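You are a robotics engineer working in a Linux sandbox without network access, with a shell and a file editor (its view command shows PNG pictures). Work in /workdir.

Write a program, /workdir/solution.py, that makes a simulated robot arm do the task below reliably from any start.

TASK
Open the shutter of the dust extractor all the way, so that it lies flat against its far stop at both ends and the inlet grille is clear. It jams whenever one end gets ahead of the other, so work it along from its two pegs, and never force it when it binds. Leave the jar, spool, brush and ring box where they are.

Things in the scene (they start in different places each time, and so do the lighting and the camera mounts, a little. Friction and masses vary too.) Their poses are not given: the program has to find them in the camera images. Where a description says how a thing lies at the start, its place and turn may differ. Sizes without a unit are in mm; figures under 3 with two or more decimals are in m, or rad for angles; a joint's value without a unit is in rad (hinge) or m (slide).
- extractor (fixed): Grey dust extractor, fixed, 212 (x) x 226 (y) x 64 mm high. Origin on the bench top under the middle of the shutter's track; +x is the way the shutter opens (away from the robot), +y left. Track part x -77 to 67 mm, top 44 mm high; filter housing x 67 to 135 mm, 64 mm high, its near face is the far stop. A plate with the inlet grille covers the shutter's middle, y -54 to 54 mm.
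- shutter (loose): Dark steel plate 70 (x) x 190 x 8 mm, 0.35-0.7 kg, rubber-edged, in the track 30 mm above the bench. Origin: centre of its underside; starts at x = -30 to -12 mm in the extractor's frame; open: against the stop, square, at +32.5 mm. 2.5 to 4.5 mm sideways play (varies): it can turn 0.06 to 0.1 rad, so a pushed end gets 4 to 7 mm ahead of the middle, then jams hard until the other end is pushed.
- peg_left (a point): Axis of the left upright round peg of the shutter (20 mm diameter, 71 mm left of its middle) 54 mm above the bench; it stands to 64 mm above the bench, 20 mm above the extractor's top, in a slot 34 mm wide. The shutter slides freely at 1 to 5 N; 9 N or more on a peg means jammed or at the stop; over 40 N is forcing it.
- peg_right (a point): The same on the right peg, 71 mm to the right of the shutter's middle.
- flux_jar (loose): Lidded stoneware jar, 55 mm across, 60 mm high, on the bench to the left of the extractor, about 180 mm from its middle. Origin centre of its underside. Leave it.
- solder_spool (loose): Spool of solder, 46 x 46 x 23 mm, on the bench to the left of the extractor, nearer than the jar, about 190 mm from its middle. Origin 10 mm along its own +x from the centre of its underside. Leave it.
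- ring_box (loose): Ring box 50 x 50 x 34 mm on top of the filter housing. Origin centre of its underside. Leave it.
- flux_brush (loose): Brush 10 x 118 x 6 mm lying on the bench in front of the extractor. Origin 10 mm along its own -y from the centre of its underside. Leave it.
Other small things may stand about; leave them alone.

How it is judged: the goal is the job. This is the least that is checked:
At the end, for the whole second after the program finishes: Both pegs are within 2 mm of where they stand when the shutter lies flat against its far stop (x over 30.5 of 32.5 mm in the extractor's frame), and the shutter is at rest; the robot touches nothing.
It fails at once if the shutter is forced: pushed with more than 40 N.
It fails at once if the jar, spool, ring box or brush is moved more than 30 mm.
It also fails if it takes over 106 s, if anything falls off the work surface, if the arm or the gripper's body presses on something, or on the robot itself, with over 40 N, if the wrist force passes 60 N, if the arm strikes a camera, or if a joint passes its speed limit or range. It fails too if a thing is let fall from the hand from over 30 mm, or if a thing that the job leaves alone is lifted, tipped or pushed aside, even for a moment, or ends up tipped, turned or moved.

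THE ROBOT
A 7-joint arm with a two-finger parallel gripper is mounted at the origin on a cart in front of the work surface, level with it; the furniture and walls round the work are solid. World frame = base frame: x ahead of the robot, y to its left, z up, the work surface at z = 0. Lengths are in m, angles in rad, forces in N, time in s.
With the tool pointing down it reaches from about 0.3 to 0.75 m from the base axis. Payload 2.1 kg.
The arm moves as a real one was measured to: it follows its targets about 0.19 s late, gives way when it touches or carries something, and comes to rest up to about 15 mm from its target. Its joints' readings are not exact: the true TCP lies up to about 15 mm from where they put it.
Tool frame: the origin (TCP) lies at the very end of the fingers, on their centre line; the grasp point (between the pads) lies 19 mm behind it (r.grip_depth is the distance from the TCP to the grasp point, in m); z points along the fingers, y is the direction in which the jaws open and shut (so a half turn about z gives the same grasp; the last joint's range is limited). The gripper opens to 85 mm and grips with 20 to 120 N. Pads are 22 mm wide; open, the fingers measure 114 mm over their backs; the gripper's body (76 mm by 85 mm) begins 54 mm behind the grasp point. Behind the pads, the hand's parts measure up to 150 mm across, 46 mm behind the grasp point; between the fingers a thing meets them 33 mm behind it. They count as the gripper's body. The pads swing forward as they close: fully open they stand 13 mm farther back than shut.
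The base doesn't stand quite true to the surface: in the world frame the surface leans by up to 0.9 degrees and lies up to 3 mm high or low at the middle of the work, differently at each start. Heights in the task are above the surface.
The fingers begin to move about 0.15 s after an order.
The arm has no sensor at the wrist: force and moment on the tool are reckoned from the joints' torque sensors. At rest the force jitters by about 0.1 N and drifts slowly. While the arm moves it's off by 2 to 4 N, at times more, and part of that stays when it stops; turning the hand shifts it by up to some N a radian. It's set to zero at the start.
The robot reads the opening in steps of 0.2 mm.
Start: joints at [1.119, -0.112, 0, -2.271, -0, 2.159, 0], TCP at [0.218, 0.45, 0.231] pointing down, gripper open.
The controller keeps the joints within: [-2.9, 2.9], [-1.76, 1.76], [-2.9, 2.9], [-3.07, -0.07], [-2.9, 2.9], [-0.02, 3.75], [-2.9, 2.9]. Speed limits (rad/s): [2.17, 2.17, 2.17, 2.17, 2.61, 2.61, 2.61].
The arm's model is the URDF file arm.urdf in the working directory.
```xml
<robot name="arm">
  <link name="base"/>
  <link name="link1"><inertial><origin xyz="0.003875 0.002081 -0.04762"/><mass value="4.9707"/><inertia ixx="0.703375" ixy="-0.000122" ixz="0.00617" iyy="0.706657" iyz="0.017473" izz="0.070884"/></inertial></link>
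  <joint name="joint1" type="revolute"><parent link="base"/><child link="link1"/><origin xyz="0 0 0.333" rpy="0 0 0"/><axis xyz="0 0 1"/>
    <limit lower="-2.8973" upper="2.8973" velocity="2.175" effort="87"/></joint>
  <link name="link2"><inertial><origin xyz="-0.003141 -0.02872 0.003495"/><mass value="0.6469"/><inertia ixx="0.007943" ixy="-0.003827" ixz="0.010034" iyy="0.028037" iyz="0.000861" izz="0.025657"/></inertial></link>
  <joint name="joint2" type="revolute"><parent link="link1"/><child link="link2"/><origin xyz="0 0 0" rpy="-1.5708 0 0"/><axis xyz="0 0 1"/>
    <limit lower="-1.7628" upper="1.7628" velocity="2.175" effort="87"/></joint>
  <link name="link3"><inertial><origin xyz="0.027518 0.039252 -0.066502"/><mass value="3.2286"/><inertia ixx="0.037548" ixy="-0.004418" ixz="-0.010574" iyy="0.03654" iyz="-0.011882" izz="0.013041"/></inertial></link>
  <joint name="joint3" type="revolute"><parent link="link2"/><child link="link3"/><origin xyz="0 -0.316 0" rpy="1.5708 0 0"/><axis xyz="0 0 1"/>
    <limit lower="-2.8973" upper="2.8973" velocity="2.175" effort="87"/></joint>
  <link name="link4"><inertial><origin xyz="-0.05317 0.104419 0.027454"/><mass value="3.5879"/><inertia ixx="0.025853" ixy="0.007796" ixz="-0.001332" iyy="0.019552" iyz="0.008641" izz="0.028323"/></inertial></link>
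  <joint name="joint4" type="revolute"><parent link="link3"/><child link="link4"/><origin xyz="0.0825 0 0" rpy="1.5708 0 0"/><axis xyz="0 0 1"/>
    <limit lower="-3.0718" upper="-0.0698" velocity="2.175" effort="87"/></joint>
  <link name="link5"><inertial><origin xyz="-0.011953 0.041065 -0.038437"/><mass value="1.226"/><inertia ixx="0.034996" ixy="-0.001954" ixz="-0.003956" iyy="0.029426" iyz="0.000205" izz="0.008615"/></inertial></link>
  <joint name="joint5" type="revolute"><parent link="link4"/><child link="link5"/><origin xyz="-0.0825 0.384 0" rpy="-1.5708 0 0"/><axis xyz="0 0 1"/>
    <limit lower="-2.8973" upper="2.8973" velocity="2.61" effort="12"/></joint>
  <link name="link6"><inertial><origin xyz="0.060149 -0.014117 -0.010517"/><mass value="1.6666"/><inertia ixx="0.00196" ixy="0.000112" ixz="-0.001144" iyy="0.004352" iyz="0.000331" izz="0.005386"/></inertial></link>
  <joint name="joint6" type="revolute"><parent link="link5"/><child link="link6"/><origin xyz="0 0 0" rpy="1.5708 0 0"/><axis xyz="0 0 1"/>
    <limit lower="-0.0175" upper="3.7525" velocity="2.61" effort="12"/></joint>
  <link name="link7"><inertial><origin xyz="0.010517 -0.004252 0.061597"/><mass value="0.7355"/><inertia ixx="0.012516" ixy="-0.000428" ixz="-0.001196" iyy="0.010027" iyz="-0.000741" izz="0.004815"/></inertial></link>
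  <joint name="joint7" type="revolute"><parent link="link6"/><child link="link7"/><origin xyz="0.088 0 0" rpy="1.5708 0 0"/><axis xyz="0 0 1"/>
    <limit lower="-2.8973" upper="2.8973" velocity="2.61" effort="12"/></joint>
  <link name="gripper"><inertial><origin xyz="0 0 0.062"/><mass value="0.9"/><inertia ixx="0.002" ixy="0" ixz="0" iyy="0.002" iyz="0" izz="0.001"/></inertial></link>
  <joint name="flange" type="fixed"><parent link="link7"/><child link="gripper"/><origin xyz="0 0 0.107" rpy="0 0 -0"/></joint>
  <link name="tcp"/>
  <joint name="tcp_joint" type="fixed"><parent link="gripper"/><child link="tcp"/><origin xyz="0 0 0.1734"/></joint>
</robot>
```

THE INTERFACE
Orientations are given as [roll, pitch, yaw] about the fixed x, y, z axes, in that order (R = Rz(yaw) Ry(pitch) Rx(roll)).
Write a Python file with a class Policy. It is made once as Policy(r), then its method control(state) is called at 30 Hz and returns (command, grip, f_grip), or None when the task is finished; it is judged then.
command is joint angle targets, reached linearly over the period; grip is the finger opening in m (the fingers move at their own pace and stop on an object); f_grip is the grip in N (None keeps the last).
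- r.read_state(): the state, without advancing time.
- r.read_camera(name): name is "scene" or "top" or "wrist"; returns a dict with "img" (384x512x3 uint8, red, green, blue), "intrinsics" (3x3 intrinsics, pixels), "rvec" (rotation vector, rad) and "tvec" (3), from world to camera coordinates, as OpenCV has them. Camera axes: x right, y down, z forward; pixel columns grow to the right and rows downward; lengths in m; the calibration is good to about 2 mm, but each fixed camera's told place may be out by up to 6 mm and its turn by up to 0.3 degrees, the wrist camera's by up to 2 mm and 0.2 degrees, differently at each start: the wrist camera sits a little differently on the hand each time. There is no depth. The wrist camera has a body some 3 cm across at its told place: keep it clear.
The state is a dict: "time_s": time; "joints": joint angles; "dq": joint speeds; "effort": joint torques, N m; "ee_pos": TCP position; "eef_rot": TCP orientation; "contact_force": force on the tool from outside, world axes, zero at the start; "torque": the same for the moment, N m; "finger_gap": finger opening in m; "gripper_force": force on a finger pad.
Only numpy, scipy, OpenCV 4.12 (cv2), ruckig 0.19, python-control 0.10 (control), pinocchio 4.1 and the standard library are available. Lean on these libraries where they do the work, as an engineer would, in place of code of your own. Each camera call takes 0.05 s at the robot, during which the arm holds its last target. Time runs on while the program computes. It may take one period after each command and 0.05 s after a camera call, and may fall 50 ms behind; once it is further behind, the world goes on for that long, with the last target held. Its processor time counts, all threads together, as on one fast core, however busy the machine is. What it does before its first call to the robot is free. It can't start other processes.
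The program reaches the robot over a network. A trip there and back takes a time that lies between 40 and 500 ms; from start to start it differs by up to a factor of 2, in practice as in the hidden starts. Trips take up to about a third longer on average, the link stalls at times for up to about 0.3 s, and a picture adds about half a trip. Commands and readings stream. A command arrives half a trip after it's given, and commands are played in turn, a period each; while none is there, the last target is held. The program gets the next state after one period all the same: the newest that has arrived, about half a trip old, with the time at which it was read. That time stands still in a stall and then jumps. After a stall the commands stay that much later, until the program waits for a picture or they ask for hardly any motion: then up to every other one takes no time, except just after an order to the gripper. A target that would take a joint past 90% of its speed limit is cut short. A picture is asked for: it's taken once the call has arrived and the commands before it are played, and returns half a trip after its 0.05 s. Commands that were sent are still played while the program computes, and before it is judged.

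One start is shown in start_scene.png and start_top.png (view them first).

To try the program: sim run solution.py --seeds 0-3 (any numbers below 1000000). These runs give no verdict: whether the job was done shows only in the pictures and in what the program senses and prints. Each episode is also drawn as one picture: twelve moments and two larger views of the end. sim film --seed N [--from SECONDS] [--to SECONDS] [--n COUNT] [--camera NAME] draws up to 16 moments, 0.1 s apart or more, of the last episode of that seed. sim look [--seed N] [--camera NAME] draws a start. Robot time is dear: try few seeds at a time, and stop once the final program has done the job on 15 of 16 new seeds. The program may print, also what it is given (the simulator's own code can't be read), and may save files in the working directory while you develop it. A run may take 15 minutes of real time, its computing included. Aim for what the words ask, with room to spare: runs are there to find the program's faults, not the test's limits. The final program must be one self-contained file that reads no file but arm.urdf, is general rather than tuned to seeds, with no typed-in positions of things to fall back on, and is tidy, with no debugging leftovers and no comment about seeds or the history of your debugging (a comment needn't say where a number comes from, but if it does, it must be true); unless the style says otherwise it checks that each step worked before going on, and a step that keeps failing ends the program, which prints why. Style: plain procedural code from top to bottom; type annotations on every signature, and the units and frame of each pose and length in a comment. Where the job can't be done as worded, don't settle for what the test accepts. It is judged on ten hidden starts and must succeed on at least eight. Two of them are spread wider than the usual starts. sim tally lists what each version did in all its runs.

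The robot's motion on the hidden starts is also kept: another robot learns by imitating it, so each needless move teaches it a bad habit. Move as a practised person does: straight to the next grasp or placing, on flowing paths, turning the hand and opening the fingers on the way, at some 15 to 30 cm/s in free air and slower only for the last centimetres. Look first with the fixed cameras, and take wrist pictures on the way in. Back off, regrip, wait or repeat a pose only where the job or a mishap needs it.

View /workdir/start_scene.png

View /workdir/start_top.png

```bash
cd /workdir; ls -la; sim --help; sim run --help; sim look --help; sim film --help; nproc; python3 -V
```

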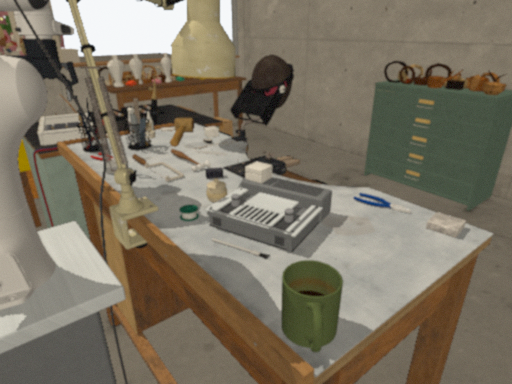

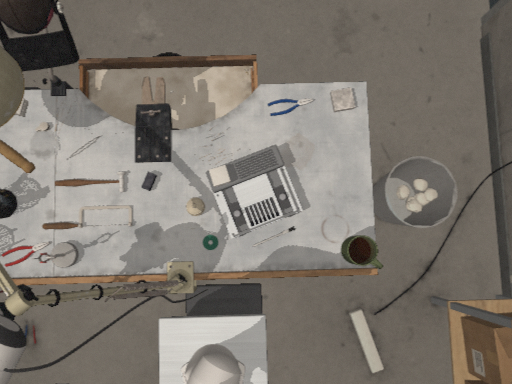

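```text
total 628
drwxr-xr-x  3 agent agent   4096 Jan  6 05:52 .
drwxr-xr-x 23 root  root    4096 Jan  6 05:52 ..
-rw-r--r--  1 agent agent   3563 Jan  1  1970 arm.urdf
drwxr-xr-x  2 agent agent   4096 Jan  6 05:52 pics
-rw-r--r--  1 agent agent 319929 Jan  1  1970 start_scene.png
-rw-r--r--  1 agent agent 300246 Jan  1  1970 start_top.png
usage: sim [-h] {run,look,film,tally} ...

positional arguments:
  {run,look,film,tally}

options:
  -h, --help            show this help message and exit
usage: sim run [-h] [--seeds SEEDS] [--film] program

positional arguments:
  program

options:
  -h, --help     show this help message and exit
  --seeds SEEDS
  --film
usage: sim look [-h] [--seed SEED] [--camera CAMERA]

options:
  -h, --help       show this help message and exit
  --seed SEED
  --camera CAMERA
usage: sim film [-h] [--seed SEED] [--from START] [--to STOP] [--n N]
                [--camera CAMERA]

options:
  -h, --help       show this help message and exit
  --seed SEED
  --from START
  --to STOP
  --n N
  --camera CAMERA
4
Python 3.13.15
```

```bash
cd /workdir; mkdir -p dev data; cat > dev/cap.py <<'E'
import numpy as np, pickle, time, os
class Policy:
    def __init__(s,r):
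        s.r=r
        d={}
        st=r.read_state(); print(st)
        for n in ("top","scene","wrist"):
            d[n]=r.read_camera(n); print(n, r.read_state()['time_s'])
        d['state']=st
        k=0
        while os.path.exists(f'/workdir/data/cap{k}.pkl'): k+=1
        pickle.dump(d,open(f'/workdir/data/cap{k}.pkl','wb'))
        for n in ("top","scene","wrist"): print(n,{k:v for k,v in d[n].items() if k!='img'})
    def control(s,st): return None
E
sim run dev/cap.py --seeds 0-1; ls data pics; sim tally
```

```text
seed 0: ran (2.58 s)
  peaks (forces smoothed over 0.04 s; joint_speed as a share of its limit): {'wrist_N': 0.03, 'joint_speed': 0.0}
  printed:
    {'time_s': 0.0, 'joints': array([ 1.11897497e+00, -1.10157234e-01,  4.83171206e-05, -2.27128999e+00,
            1.67962750e-08,  2.15902437e+00,  4.77642644e-05]), 'dq': array([-3.56773460e-03, -1.48097927e-03, -3.29533878e-03, -1.30123641e-05,
            1.36382412e-03,  5.18134113e-03,  6.72266912e-04]), 'effort': array([ -0.10304881, -26.53155491,  -0.24272539,  22.54099768,
             0.57497681,   2.47795347,   0.03522311]), 'ee_pos': array([0.2181073 , 0.44947834, 0.23035655]), 'eef_rot': array([3.14158726e+00, 2.10837691e-03, 1.11897521e+00]), 'contact_force': array([0., 0., 0.]), 'torque': array([-0.00204461, -0.00132253, -0.00307542]), 'gripper_force': 0.0, 'finger_gap': 0.085466}
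    top 0.2667
    scene 0.7167
    wrist 1.125
    top {'intrinsics': array([[458.40915557,   0.        , 245.98801297],
           [  0.        , 458.40915557, 191.66338164],
           [  0.        ,   0.        ,   1.        ]]), 'rvec': array([ 2.17708057, -2.17188316,  0.08568619]), 'tvec': array([-0.09338035,  0.51071382,  1.34317502])}
    scene {'intrinsics': array([[362.00435431,   0.        , 258.96330646],
           [  0.        , 362.00435431, 193.97883947],
           [  0.        ,   0.        ,   1.        ]]), 'rvec': array([ 1.9083712 , -0.67613342,  0.38486168]), 'tvec': array([-0.45330396,  0.16164611,  0.69306809])}
    wrist {'intrinsics': array([[381.86752069,   0.        , 253.04903726],
           [  0.        , 381.86752069, 189.10187186],
           [  0.        ,   0.        ,   1.        ]]), 'rvec': array([-0.68260948, -2.97832334, -0.40090752]), 'tvec': array([ 0.01421906, -0.51691885,  0.24509101])}
seed 1: ran (2.47 s)
  peaks (forces smoothed over 0.04 s; joint_speed as a share of its limit): {'wrist_N': 0.03, 'joint_speed': 0.0}
  printed:
    {'time_s': 0.0, 'joints': array([ 1.11900526e+00, -1.10088769e-01,  5.77997657e-06, -2.27129844e+00,
            8.31600950e-06,  2.15911295e+00, -1.26276425e-05]), 'dq': array([-0.00303748, -0.000235  ,  0.00398795,  0.00298069,  0.00218903,
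            0.00287338,  0.00175606]), 'effort': array([ -0.30303812, -26.19105693,  -0.45630604,  22.66463469,
             0.58253727,   2.50839324,   0.03610712]), 'ee_pos': array([0.21811709, 0.4494894 , 0.23032626]), 'eef_rot': array([-3.14158635e+00,  2.09671656e-03,  1.11901902e+00]), 'contact_force': array([0., 0., 0.]), 'torque': array([ 0.00303485, -0.00694361,  0.00205434]), 'gripper_force': 0.0, 'finger_gap': 0.085466}
    top 0.2667
    scene 0.5917
    wrist 1.05
    top {'intrinsics': array([[458.40915557,   0.        , 245.98801297],
           [  0.        , 458.40915557, 191.66338164],
           [  0.        ,   0.        ,   1.        ]]), 'rvec': array([ 2.17904266, -2.22096168,  0.06131907]), 'tvec': array([-0.10051587,  0.47933906,  1.35256463])}
    scene {'intrinsics': array([[362.00435431,   0.        , 258.96330646],
           [  0.        , 362.00435431, 193.97883947],
           [  0.        ,   0.        ,   1.        ]]), 'rvec': array([ 1.92972864, -0.67066809,  0.40479324]), 'tvec': array([-0.46766136,  0.16541922,  0.66696867])}
    wrist {'intrinsics': array([[381.86752069,   0.        , 253.04903726],
           [  0.        , 381.86752069, 189.10187186],
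           [  0.        ,   0.        ,   1.        ]]), 'rvec': array([-0.68261036, -2.97832752, -0.40089228]), 'tvec': array([ 0.01421924, -0.51692212,  0.24508337])}
2 run
data:
cap0.pkl
cap1.pkl

pics:
version 1, dev/cap.py: 2 runs, on seeds 0-1; peak wrist force 0 N, highest fall 0 mm, largest shift of a thing to be left alone 0 mm
The program as it stands hasn't run.
```

```bash
cd /workdir; sim run dev/cap.py --seeds 2-7 | grep -E "seed|  (top|scene|wrist) [0-9]"; cat > dev/v.py <<'E'
import pickle,cv2,numpy as np
from scipy.spatial.transform import Rotation as Ro
T=[];S=[]
for k in range(8):
    d=pickle.load(open(f'data/cap{k}.pkl','rb'))
    T.append(cv2.resize(d['top']['img'][110:290,160:370],None,fx=2.4,fy=2.4,interpolation=cv2.INTER_CUBIC))
    S.append(d['scene']['img'])
    for n in ('top','scene','wrist'):
        R=cv2.Rodrigues(d[n]['rvec'])[0]; c=-R.T@d[n]['tvec']
        if n=='wrist':
            Re=Ro.from_euler('xyz',d['state']['eef_rot']).as_matrix()
            print(n,Re.T@(c-d['state']['ee_pos']), (Re.T@R.T).round(4).tolist())
        else: print(n,c)
g=lambda L:np.vstack([np.hstack(L[:4]),np.hstack(L[4:])])[:,:,::-1]
cv2.imwrite('pics/tops.png',g(T));cv2.imwrite('pics/scenes.png',g(S));cv2.imwrite('pics/w.png',d['wrist']['img'][:,:,::-1])
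E
python3 dev/v.py
```

View /workdir/pics/tops.png

View /workdir/pics/scenes.png

View /workdir/pics/w.png

```text
seed 2: ran (2.83 s)
    top 0.3167
    scene 0.8667
    wrist 1.3667
seed 3: ran (2.46 s)
    top 0.275
    scene 0.6167
    wrist 1.05
seed 4: ran (2.96 s)
    top 0.4
    scene 1.025
    wrist 1.5083
seed 5: ran (2.79 s)
    top 0.4583
    scene 0.925
    wrist 1.3583
seed 6: ran (3.07 s)
    top 0.3583
    scene 0.95
    wrist 1.5833
seed 7: ran (2.75 s)
    top 0.3667
    scene 0.85
    wrist 1.275
top [ 0.39440494 -0.10148406  1.38123617]
scene [ 0.02699977 -0.73053011  0.42137167]
wrist [-0.06619448  0.01364083 -0.14258468] [[-0.0012, 0.9638, 0.2665], [-1.0, -0.0012, -0.0001], [0.0002, -0.2665, 0.9638]]
top [ 0.41089353 -0.09951418  1.37497778]
scene [ 0.0483948  -0.70825384  0.43237981]
wrist [-0.06619862  0.01363243 -0.14260487] [[-0.0011, 0.9638, 0.2665], [-1.0, -0.0012, -0.0001], [0.0002, -0.2665, 0.9638]]
top [ 0.3745613  -0.11462147  1.39369688]
scene [ 0.0253791  -0.71747127  0.42464655]
wrist [-0.06620321  0.01363793 -0.14259505] [[-0.0012, 0.9638, 0.2665], [-1.0, -0.0012, -0.0], [0.0003, -0.2665, 0.9638]]
top [ 0.37639324 -0.12276239  1.40183452]
scene [ 0.02109466 -0.73174502  0.42402764]
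wrist [-0.06621305  0.01365436 -0.1425923 ] [[-0.0011, 0.9639, 0.2664], [-1.0, -0.0011, -0.0001], [0.0002, -0.2664, 0.9639]]
top [ 0.37082362 -0.12029864  1.39968469]
scene [ 0.03390733 -0.70475139  0.41661911]
wrist [-0.06618653  0.01363537 -0.14260136] [[-0.0011, 0.9638, 0.2665], [-1.0, -0.0011, -0.0], [0.0003, -0.2665, 0.9638]]
top [ 0.40810238 -0.09880545  1.37434067]
scene [ 0.04226887 -0.7036051   0.45665115]
wrist [-0.06620978  0.01363966 -0.14258672] [[-0.0011, 0.9638, 0.2665], [-1.0, -0.0011, -0.0001], [0.0002, -0.2665, 0.9638]]
top [ 0.39321639 -0.12463666  1.4050095 ]
scene [ 0.04946304 -0.70029899  0.45476309]
wrist [-0.06620285  0.01361471 -0.14258409] [[-0.0012, 0.9639, 0.2664], [-1.0, -0.0012, -0.0001], [0.0002, -0.2664, 0.9639]]
top [ 0.38550483 -0.10841866  1.37142397]
scene [ 0.01003112 -0.72539539  0.41122678]
wrist [-0.06618113  0.01362316 -0.14261738] [[-0.0012, 0.9638, 0.2666], [-1.0, -0.0012, -0.0001], [0.0002, -0.2666, 0.9638]]
```

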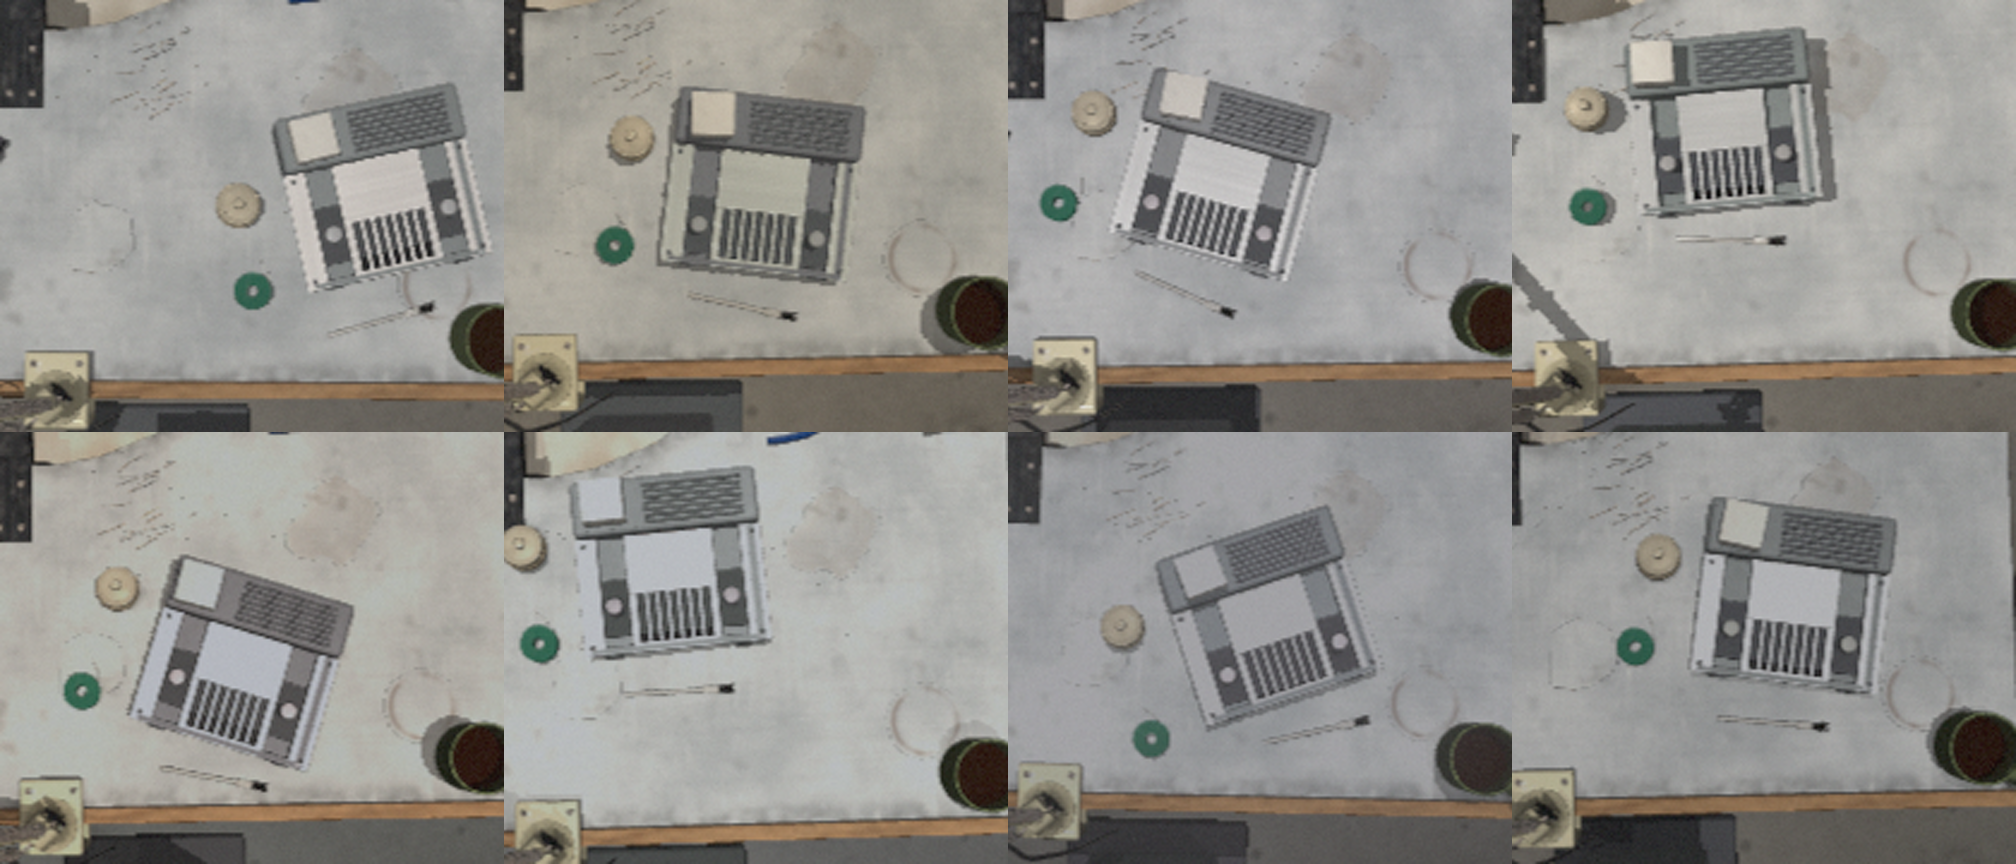

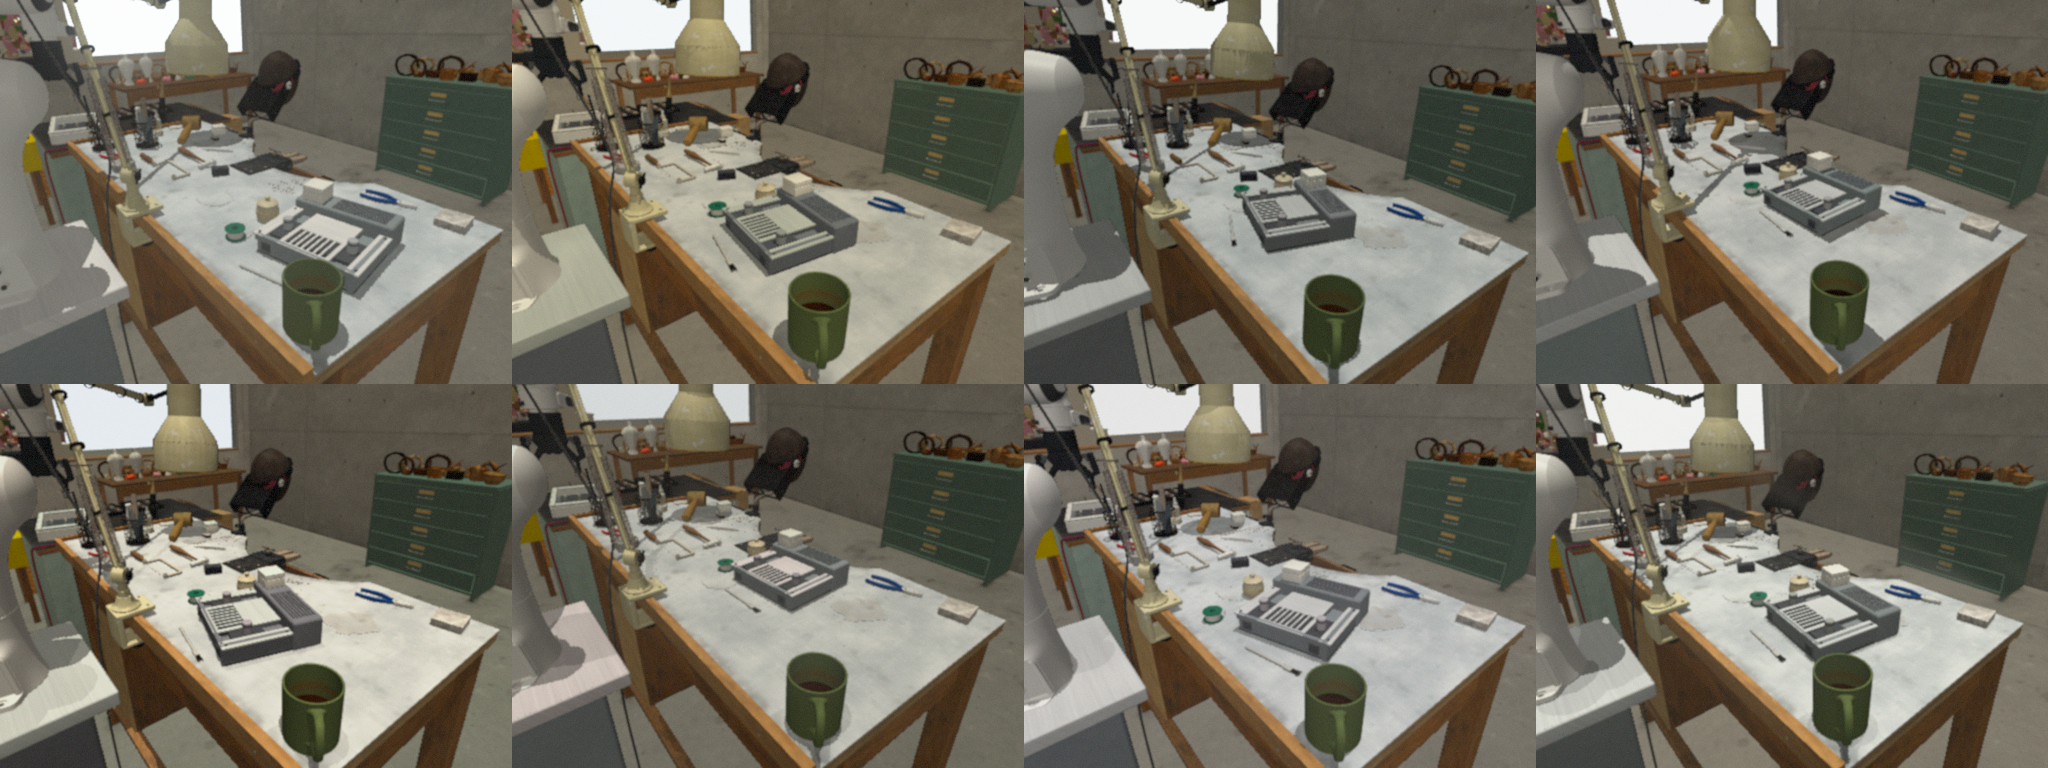

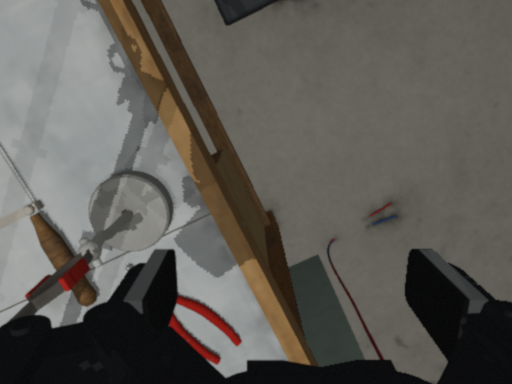

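```bash
cd /workdir; cat > dev/v2.py <<'E'
import pickle,cv2,numpy as np
d=pickle.load(open(f'data/cap4.pkl','rb'))
cv2.imwrite('pics/a.png',cv2.resize(d['scene']['img'][:300,:300,::-1],None,fx=4,fy=4,interpolation=cv2.INTER_CUBIC))
cv2.imwrite('pics/b.png',cv2.resize(d['top']['img'][:,:300,::-1],None,fx=4,fy=4,interpolation=cv2.INTER_CUBIC))
E
python3 dev/v2.py; sim look --seed 4; sim film --seed 4 --n 2; ls pics
```

View /workdir/pics/a.png

View /workdir/pics/b.png

```text
picture: /workdir/pics/look_1.png
picture: /workdir/pics/part_0_4.png
a.png
b.png
look_1.png
part_0_4.png
scenes.png
tops.png
w.png
```

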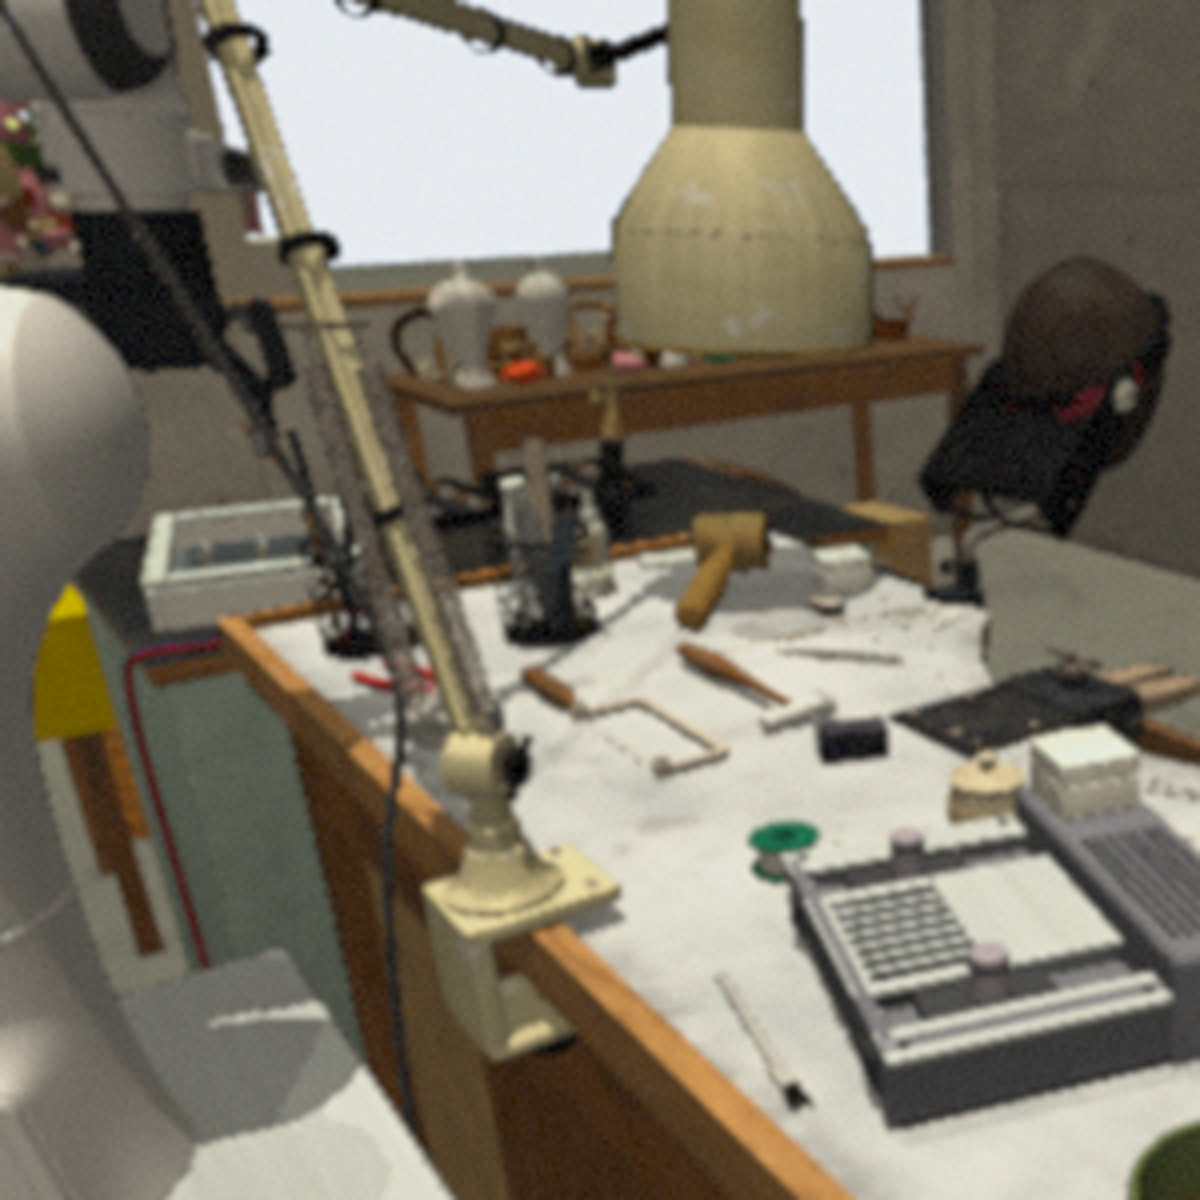

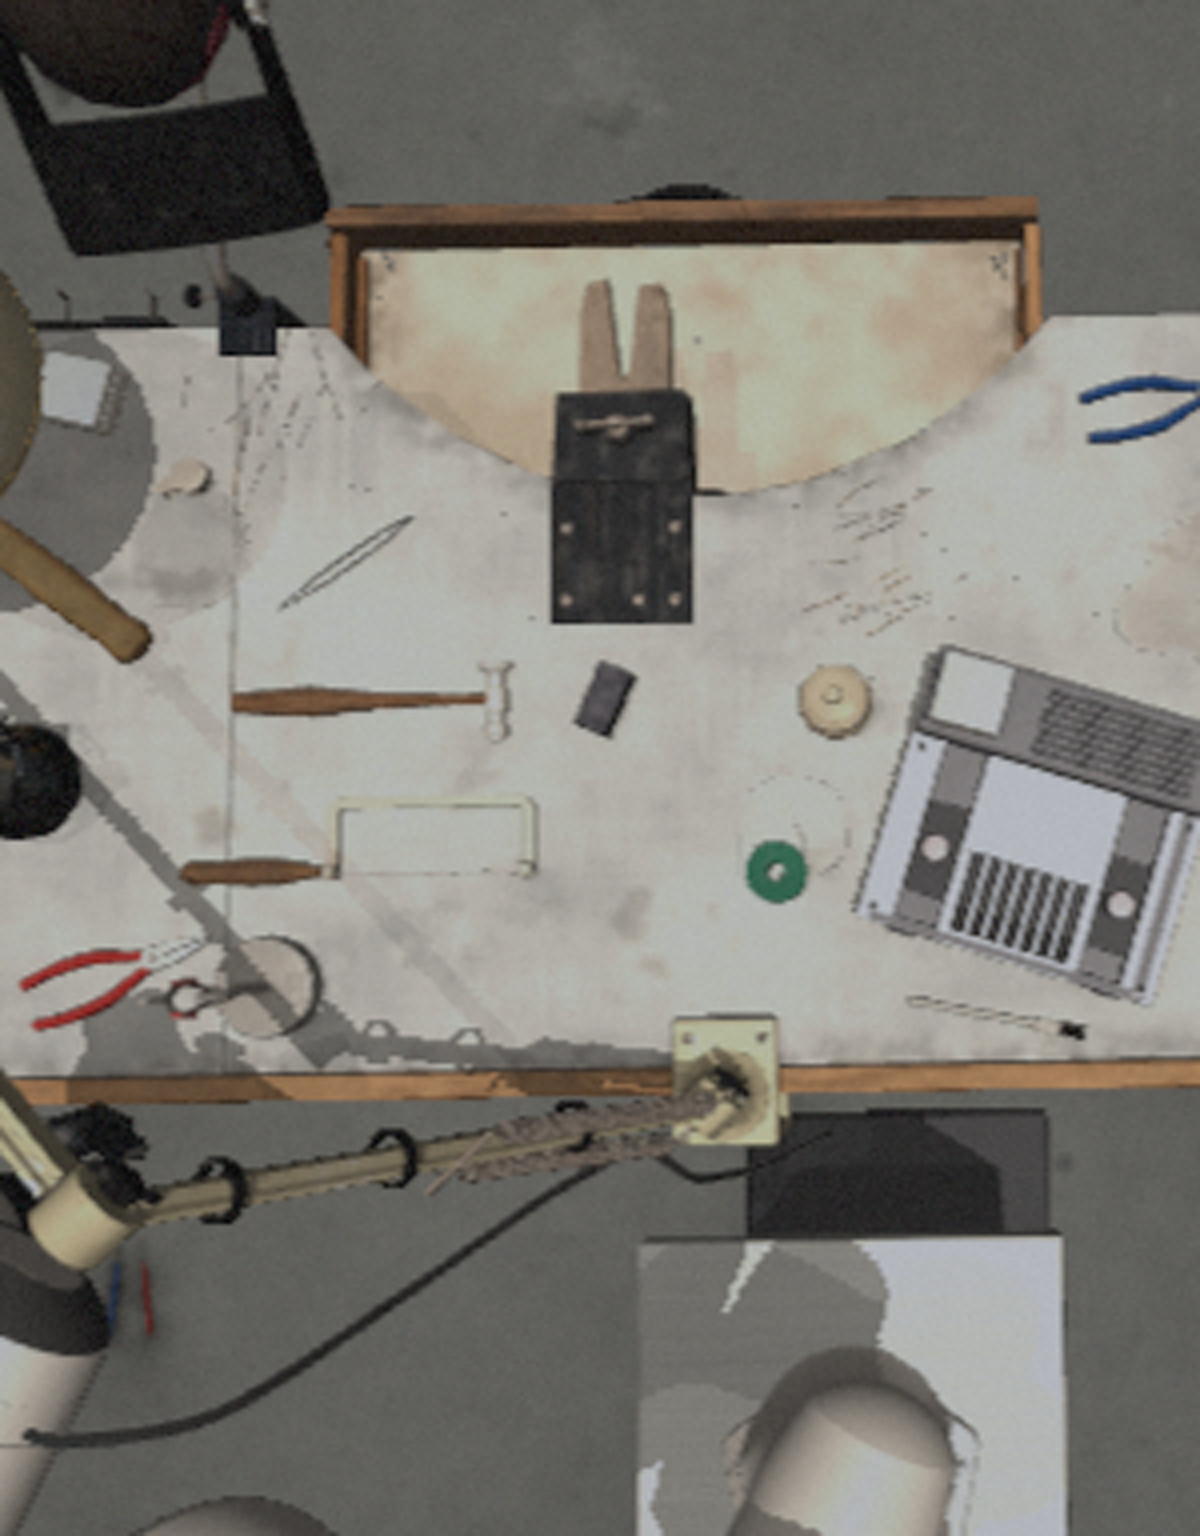

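```bash
cd /workdir; cat > dev/tri.py <<'E'
import pickle,cv2,numpy as np
d=pickle.load(open(f'data/cap4.pkl','rb'))
def P(c): return c['intrinsics']@np.c_[cv2.Rodrigues(c['rvec'])[0],c['tvec']]
def tri(s,t):
    s=(np.array(s,float)+.5)/4-.5;t=(np.array(t,float)+.5)/4-.5
    X=cv2.triangulatePoints(P(d['scene']),P(d['top']),s,t)[:,0];X/=X[3]
    a=P(d['scene'])@X;b=P(d['top'])@X
    print(X[:3].round(3),(a[:2]/a[2]-s).round(1),(b[:2]/b[2]-t).round(1))
tri((237,42),(222,1190));tri((308,245),(393,1158));tri((385,515),(578,1140));tri((480,760),(710,1105))
tri((620,885),(778,1018))
tri((988,955),(1121,904));tri((906,838),(934,848))
def back(c,u,z):
    R=cv2.Rodrigues(c['rvec'])[0];o=-R.T@c['tvec'];v=R.T@np.linalg.inv(c['intrinsics'])@[u[0]/4,u[1]/4,1];return (o+v*(z-o[2])/v[2]).round(3)
for z in (.45,.5,.55,.6): print(back(d['top'],(90,1220),z), back(d['top'],(30,1437),z))
E
python3 dev/tri.py
```

View /workdir/pics/look_1.png

View /workdir/pics/part_0_4.png

```text
[0.255 0.268 0.485] [ 0.6 -0. ] [-0.1  0.5]
[0.258 0.218 0.381] [ 0.5 -0. ] [-0.1  0.3]
[0.251 0.149 0.241] [ 0.2 -0. ] [-0.   0.1]
[0.26  0.088 0.11 ] [ 0.2 -0. ] [-0.   0.1]
[0.316 0.05  0.026] [ 0.3 -0. ] [-0.1  0.1]
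[ 0.396 -0.205  0.06 ] [-0.4  0. ] [ 0.1 -0.1]
[ 0.439 -0.07   0.06 ] [-0.4  0. ] [ 0.1 -0.2]
[0.237 0.35  0.45 ] [0.13  0.377 0.45 ]
[0.244 0.325 0.5  ] [0.142 0.351 0.5  ]
[0.251 0.3   0.55 ] [0.155 0.325 0.55 ]
[0.258 0.275 0.6  ] [0.168 0.299 0.6  ]
```

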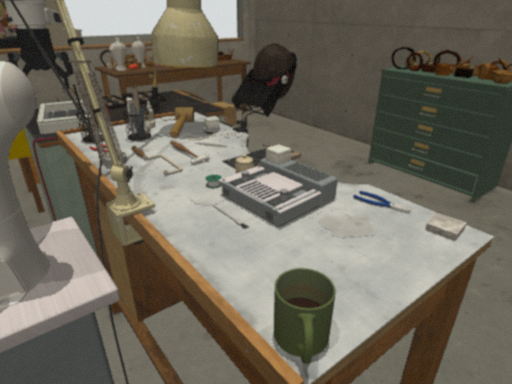

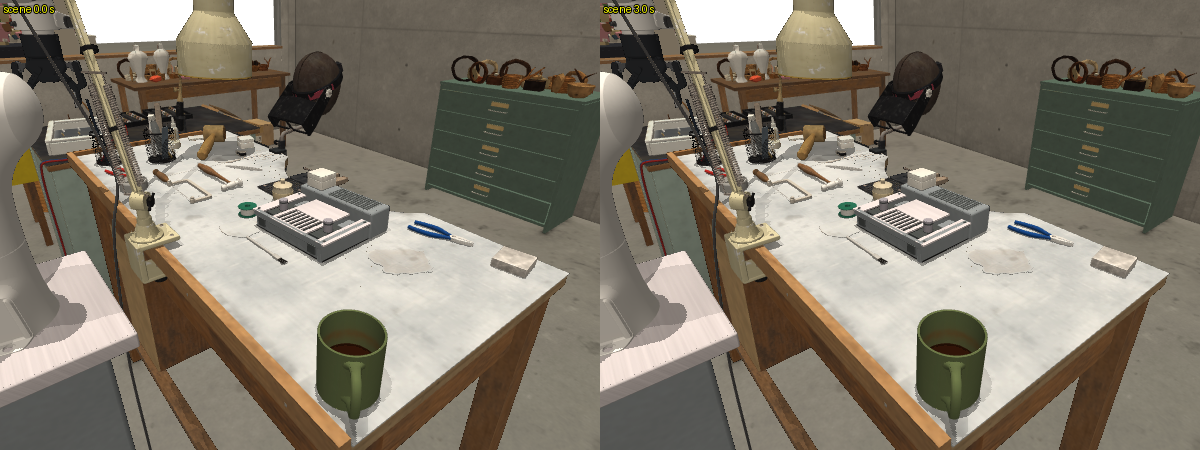

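```bash
cd /workdir; cat > dev/coarse.py <<'E'
import pickle,cv2,numpy as np,time
RES=0.003
def template():
    n=101; c=n//2
    X,Y=np.meshgrid((np.arange(n*3)-(c*3+1))*RES/3,(np.arange(n*3)-(c*3+1))*RES/3)
    X=X*1000+29;Y=Y*1000
    T=np.full(X.shape,0.85,np.float32)
    def box(x0,x1,y0,y1,v): T[(X>x0)&(X<x1)&(Y>y0)&(Y<y1)]=v
    box(67,135,-113,113,.5); box(76,126,50,100,.9)
    for s in(-1,1):
        box(-70,67,s*71-17,s*71+17,.5); box(-56,14,s*71-17,s*71+17,.3)
    box(-62,-2,-47,47,.5)
    return cv2.resize(T,(n,n),interpolation=cv2.INTER_AREA)
def rect(c,x0,y0,res,w,h,z,yaw=0):
    R=cv2.Rodrigues(c['rvec'])[0]
    A=np.array([[res*np.cos(yaw),-res*np.sin(yaw),x0],[res*np.sin(yaw),res*np.cos(yaw),y0],[0,0,z]])
    H=R@A;H[:,2]+=c['tvec'];H=c['intrinsics']@H
    return cv2.warpPerspective(c['img'],H,(w,h),flags=cv2.INTER_LINEAR|cv2.WARP_INVERSE_MAP)
def find(c):
    g=cv2.cvtColor(rect(c,.15,-.55,RES,250,330,.044),cv2.COLOR_RGB2GRAY).astype(np.float32)
    T=template();best=[]
    for a in np.arange(-60,61,2):
        t=cv2.warpAffine(T,cv2.getRotationMatrix2D((50,50),-a,1),(101,101),borderValue=.85)[2:-2,2:-2]
        m=cv2.matchTemplate(g,t,cv2.TM_CCOEFF_NORMED);_,v,_,l=cv2.minMaxLoc(m)
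        best.append((v,a,l))
    v,a,l=max(best);a=np.radians(a)
    return np.array([.15+(l[0]+48)*RES-.029*np.cos(a),-.55+(l[1]+48)*RES-.029*np.sin(a),a]),v
if __name__=='__main__':
    L=[]
    for k in range(8):
        d=pickle.load(open(f'data/cap{k}.pkl','rb'));t=time.time()
        p,v=find(d['top']);print(p.round(3),v,time.time()-t)
        c,s=np.cos(p[2]),np.sin(p[2])
        L.append(rect(d['top'],p[0]-.15*c+.2*s,p[1]-.15*s-.2*c,.001,350,400,.044,p[2]))
    cv2.imwrite('pics/a.png',np.vstack([np.hstack(L[:4]),np.hstack(L[4:])])[:,:,::-1])
E
python3 dev/coarse.py
cat >> dev/tri.py <<'E'
print('cable')
def ray(c,u):
    R=cv2.Rodrigues(c['rvec'])[0];o=-R.T@c['tvec'];v=R.T@np.linalg.inv(c['intrinsics'])@[u[0]/4,u[1]/4,1];return o,v
def curve(S,T):
    from scipy.interpolate import interp1d
    f=interp1d(np.arange(len(T)),np.array(T),axis=0)
    for s in S:
        o,v=ray(d['scene'],s);b=[]
        for t in np.linspace(0,len(T)-1,300):
            o2,v2=ray(d['top'],f(t));ab=np.linalg.lstsq(np.c_[v,-v2],o2-o,rcond=None)[0];b.append((np.linalg.norm(o+ab[0]*v-o2-ab[1]*v2),(o+ab[0]*v).round(3).tolist()))
        print(s,min(b))
curve([(5,20),(130,220),(250,400),(330,550),(400,690)],[(30,1437),(120,1440),(220,1410),(400,1290),(600,1170),(650,1155),(700,1178),(830,1135)])
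print('upper');curve([(360,0),(480,30),(595,60)],[(90,1220),(0,1100),(-300,700)])
E
python3 dev/tri.py | tail -10
```

View /workdir/pics/a.png

```text
[ 0.493 -0.312  0.175] 0.748112678527832 0.18691515922546387
[ 0.46  -0.168 -0.14 ] 0.8000737428665161 0.216719388961792
[ 0.488 -0.104 -0.279] 0.7933441400527954 0.1797621250152588
[ 0.556 -0.114  0.07 ] 0.6967965960502625 0.17799615859985352
[ 0.428 -0.142 -0.314] 0.8323060274124146 0.1776127815246582
[ 0.565 -0.069  0.07 ] 0.8157305717468262 0.16709518432617188
[ 0.476 -0.19   0.314] 0.7798401713371277 0.15370392799377441
[ 0.493 -0.216 -0.14 ] 0.8011231422424316 0.16111373901367188
cable
(5, 20) (np.float64(6.182130452217689e-05), [0.148, 0.274, 0.492])
(130, 220) (np.float64(0.000809946153046393), [0.175, 0.231, 0.396])
(250, 400) (np.float64(0.00019019461339632725), [0.204, 0.183, 0.305])
(330, 550) (np.float64(0.00063666372514456), [0.221, 0.155, 0.225])
(400, 690) (np.float64(0.00016163593011671412), [0.221, 0.069, 0.165])
upper
(360, 0) (np.float64(0.00040785313220389753), [0.365, 0.407, 0.52])
(480, 30) (np.float64(0.00015947873489034048), [0.475, 0.498, 0.512])
(595, 60) (np.float64(0.0669505038821819), [0.562, 0.498, 0.494])
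```

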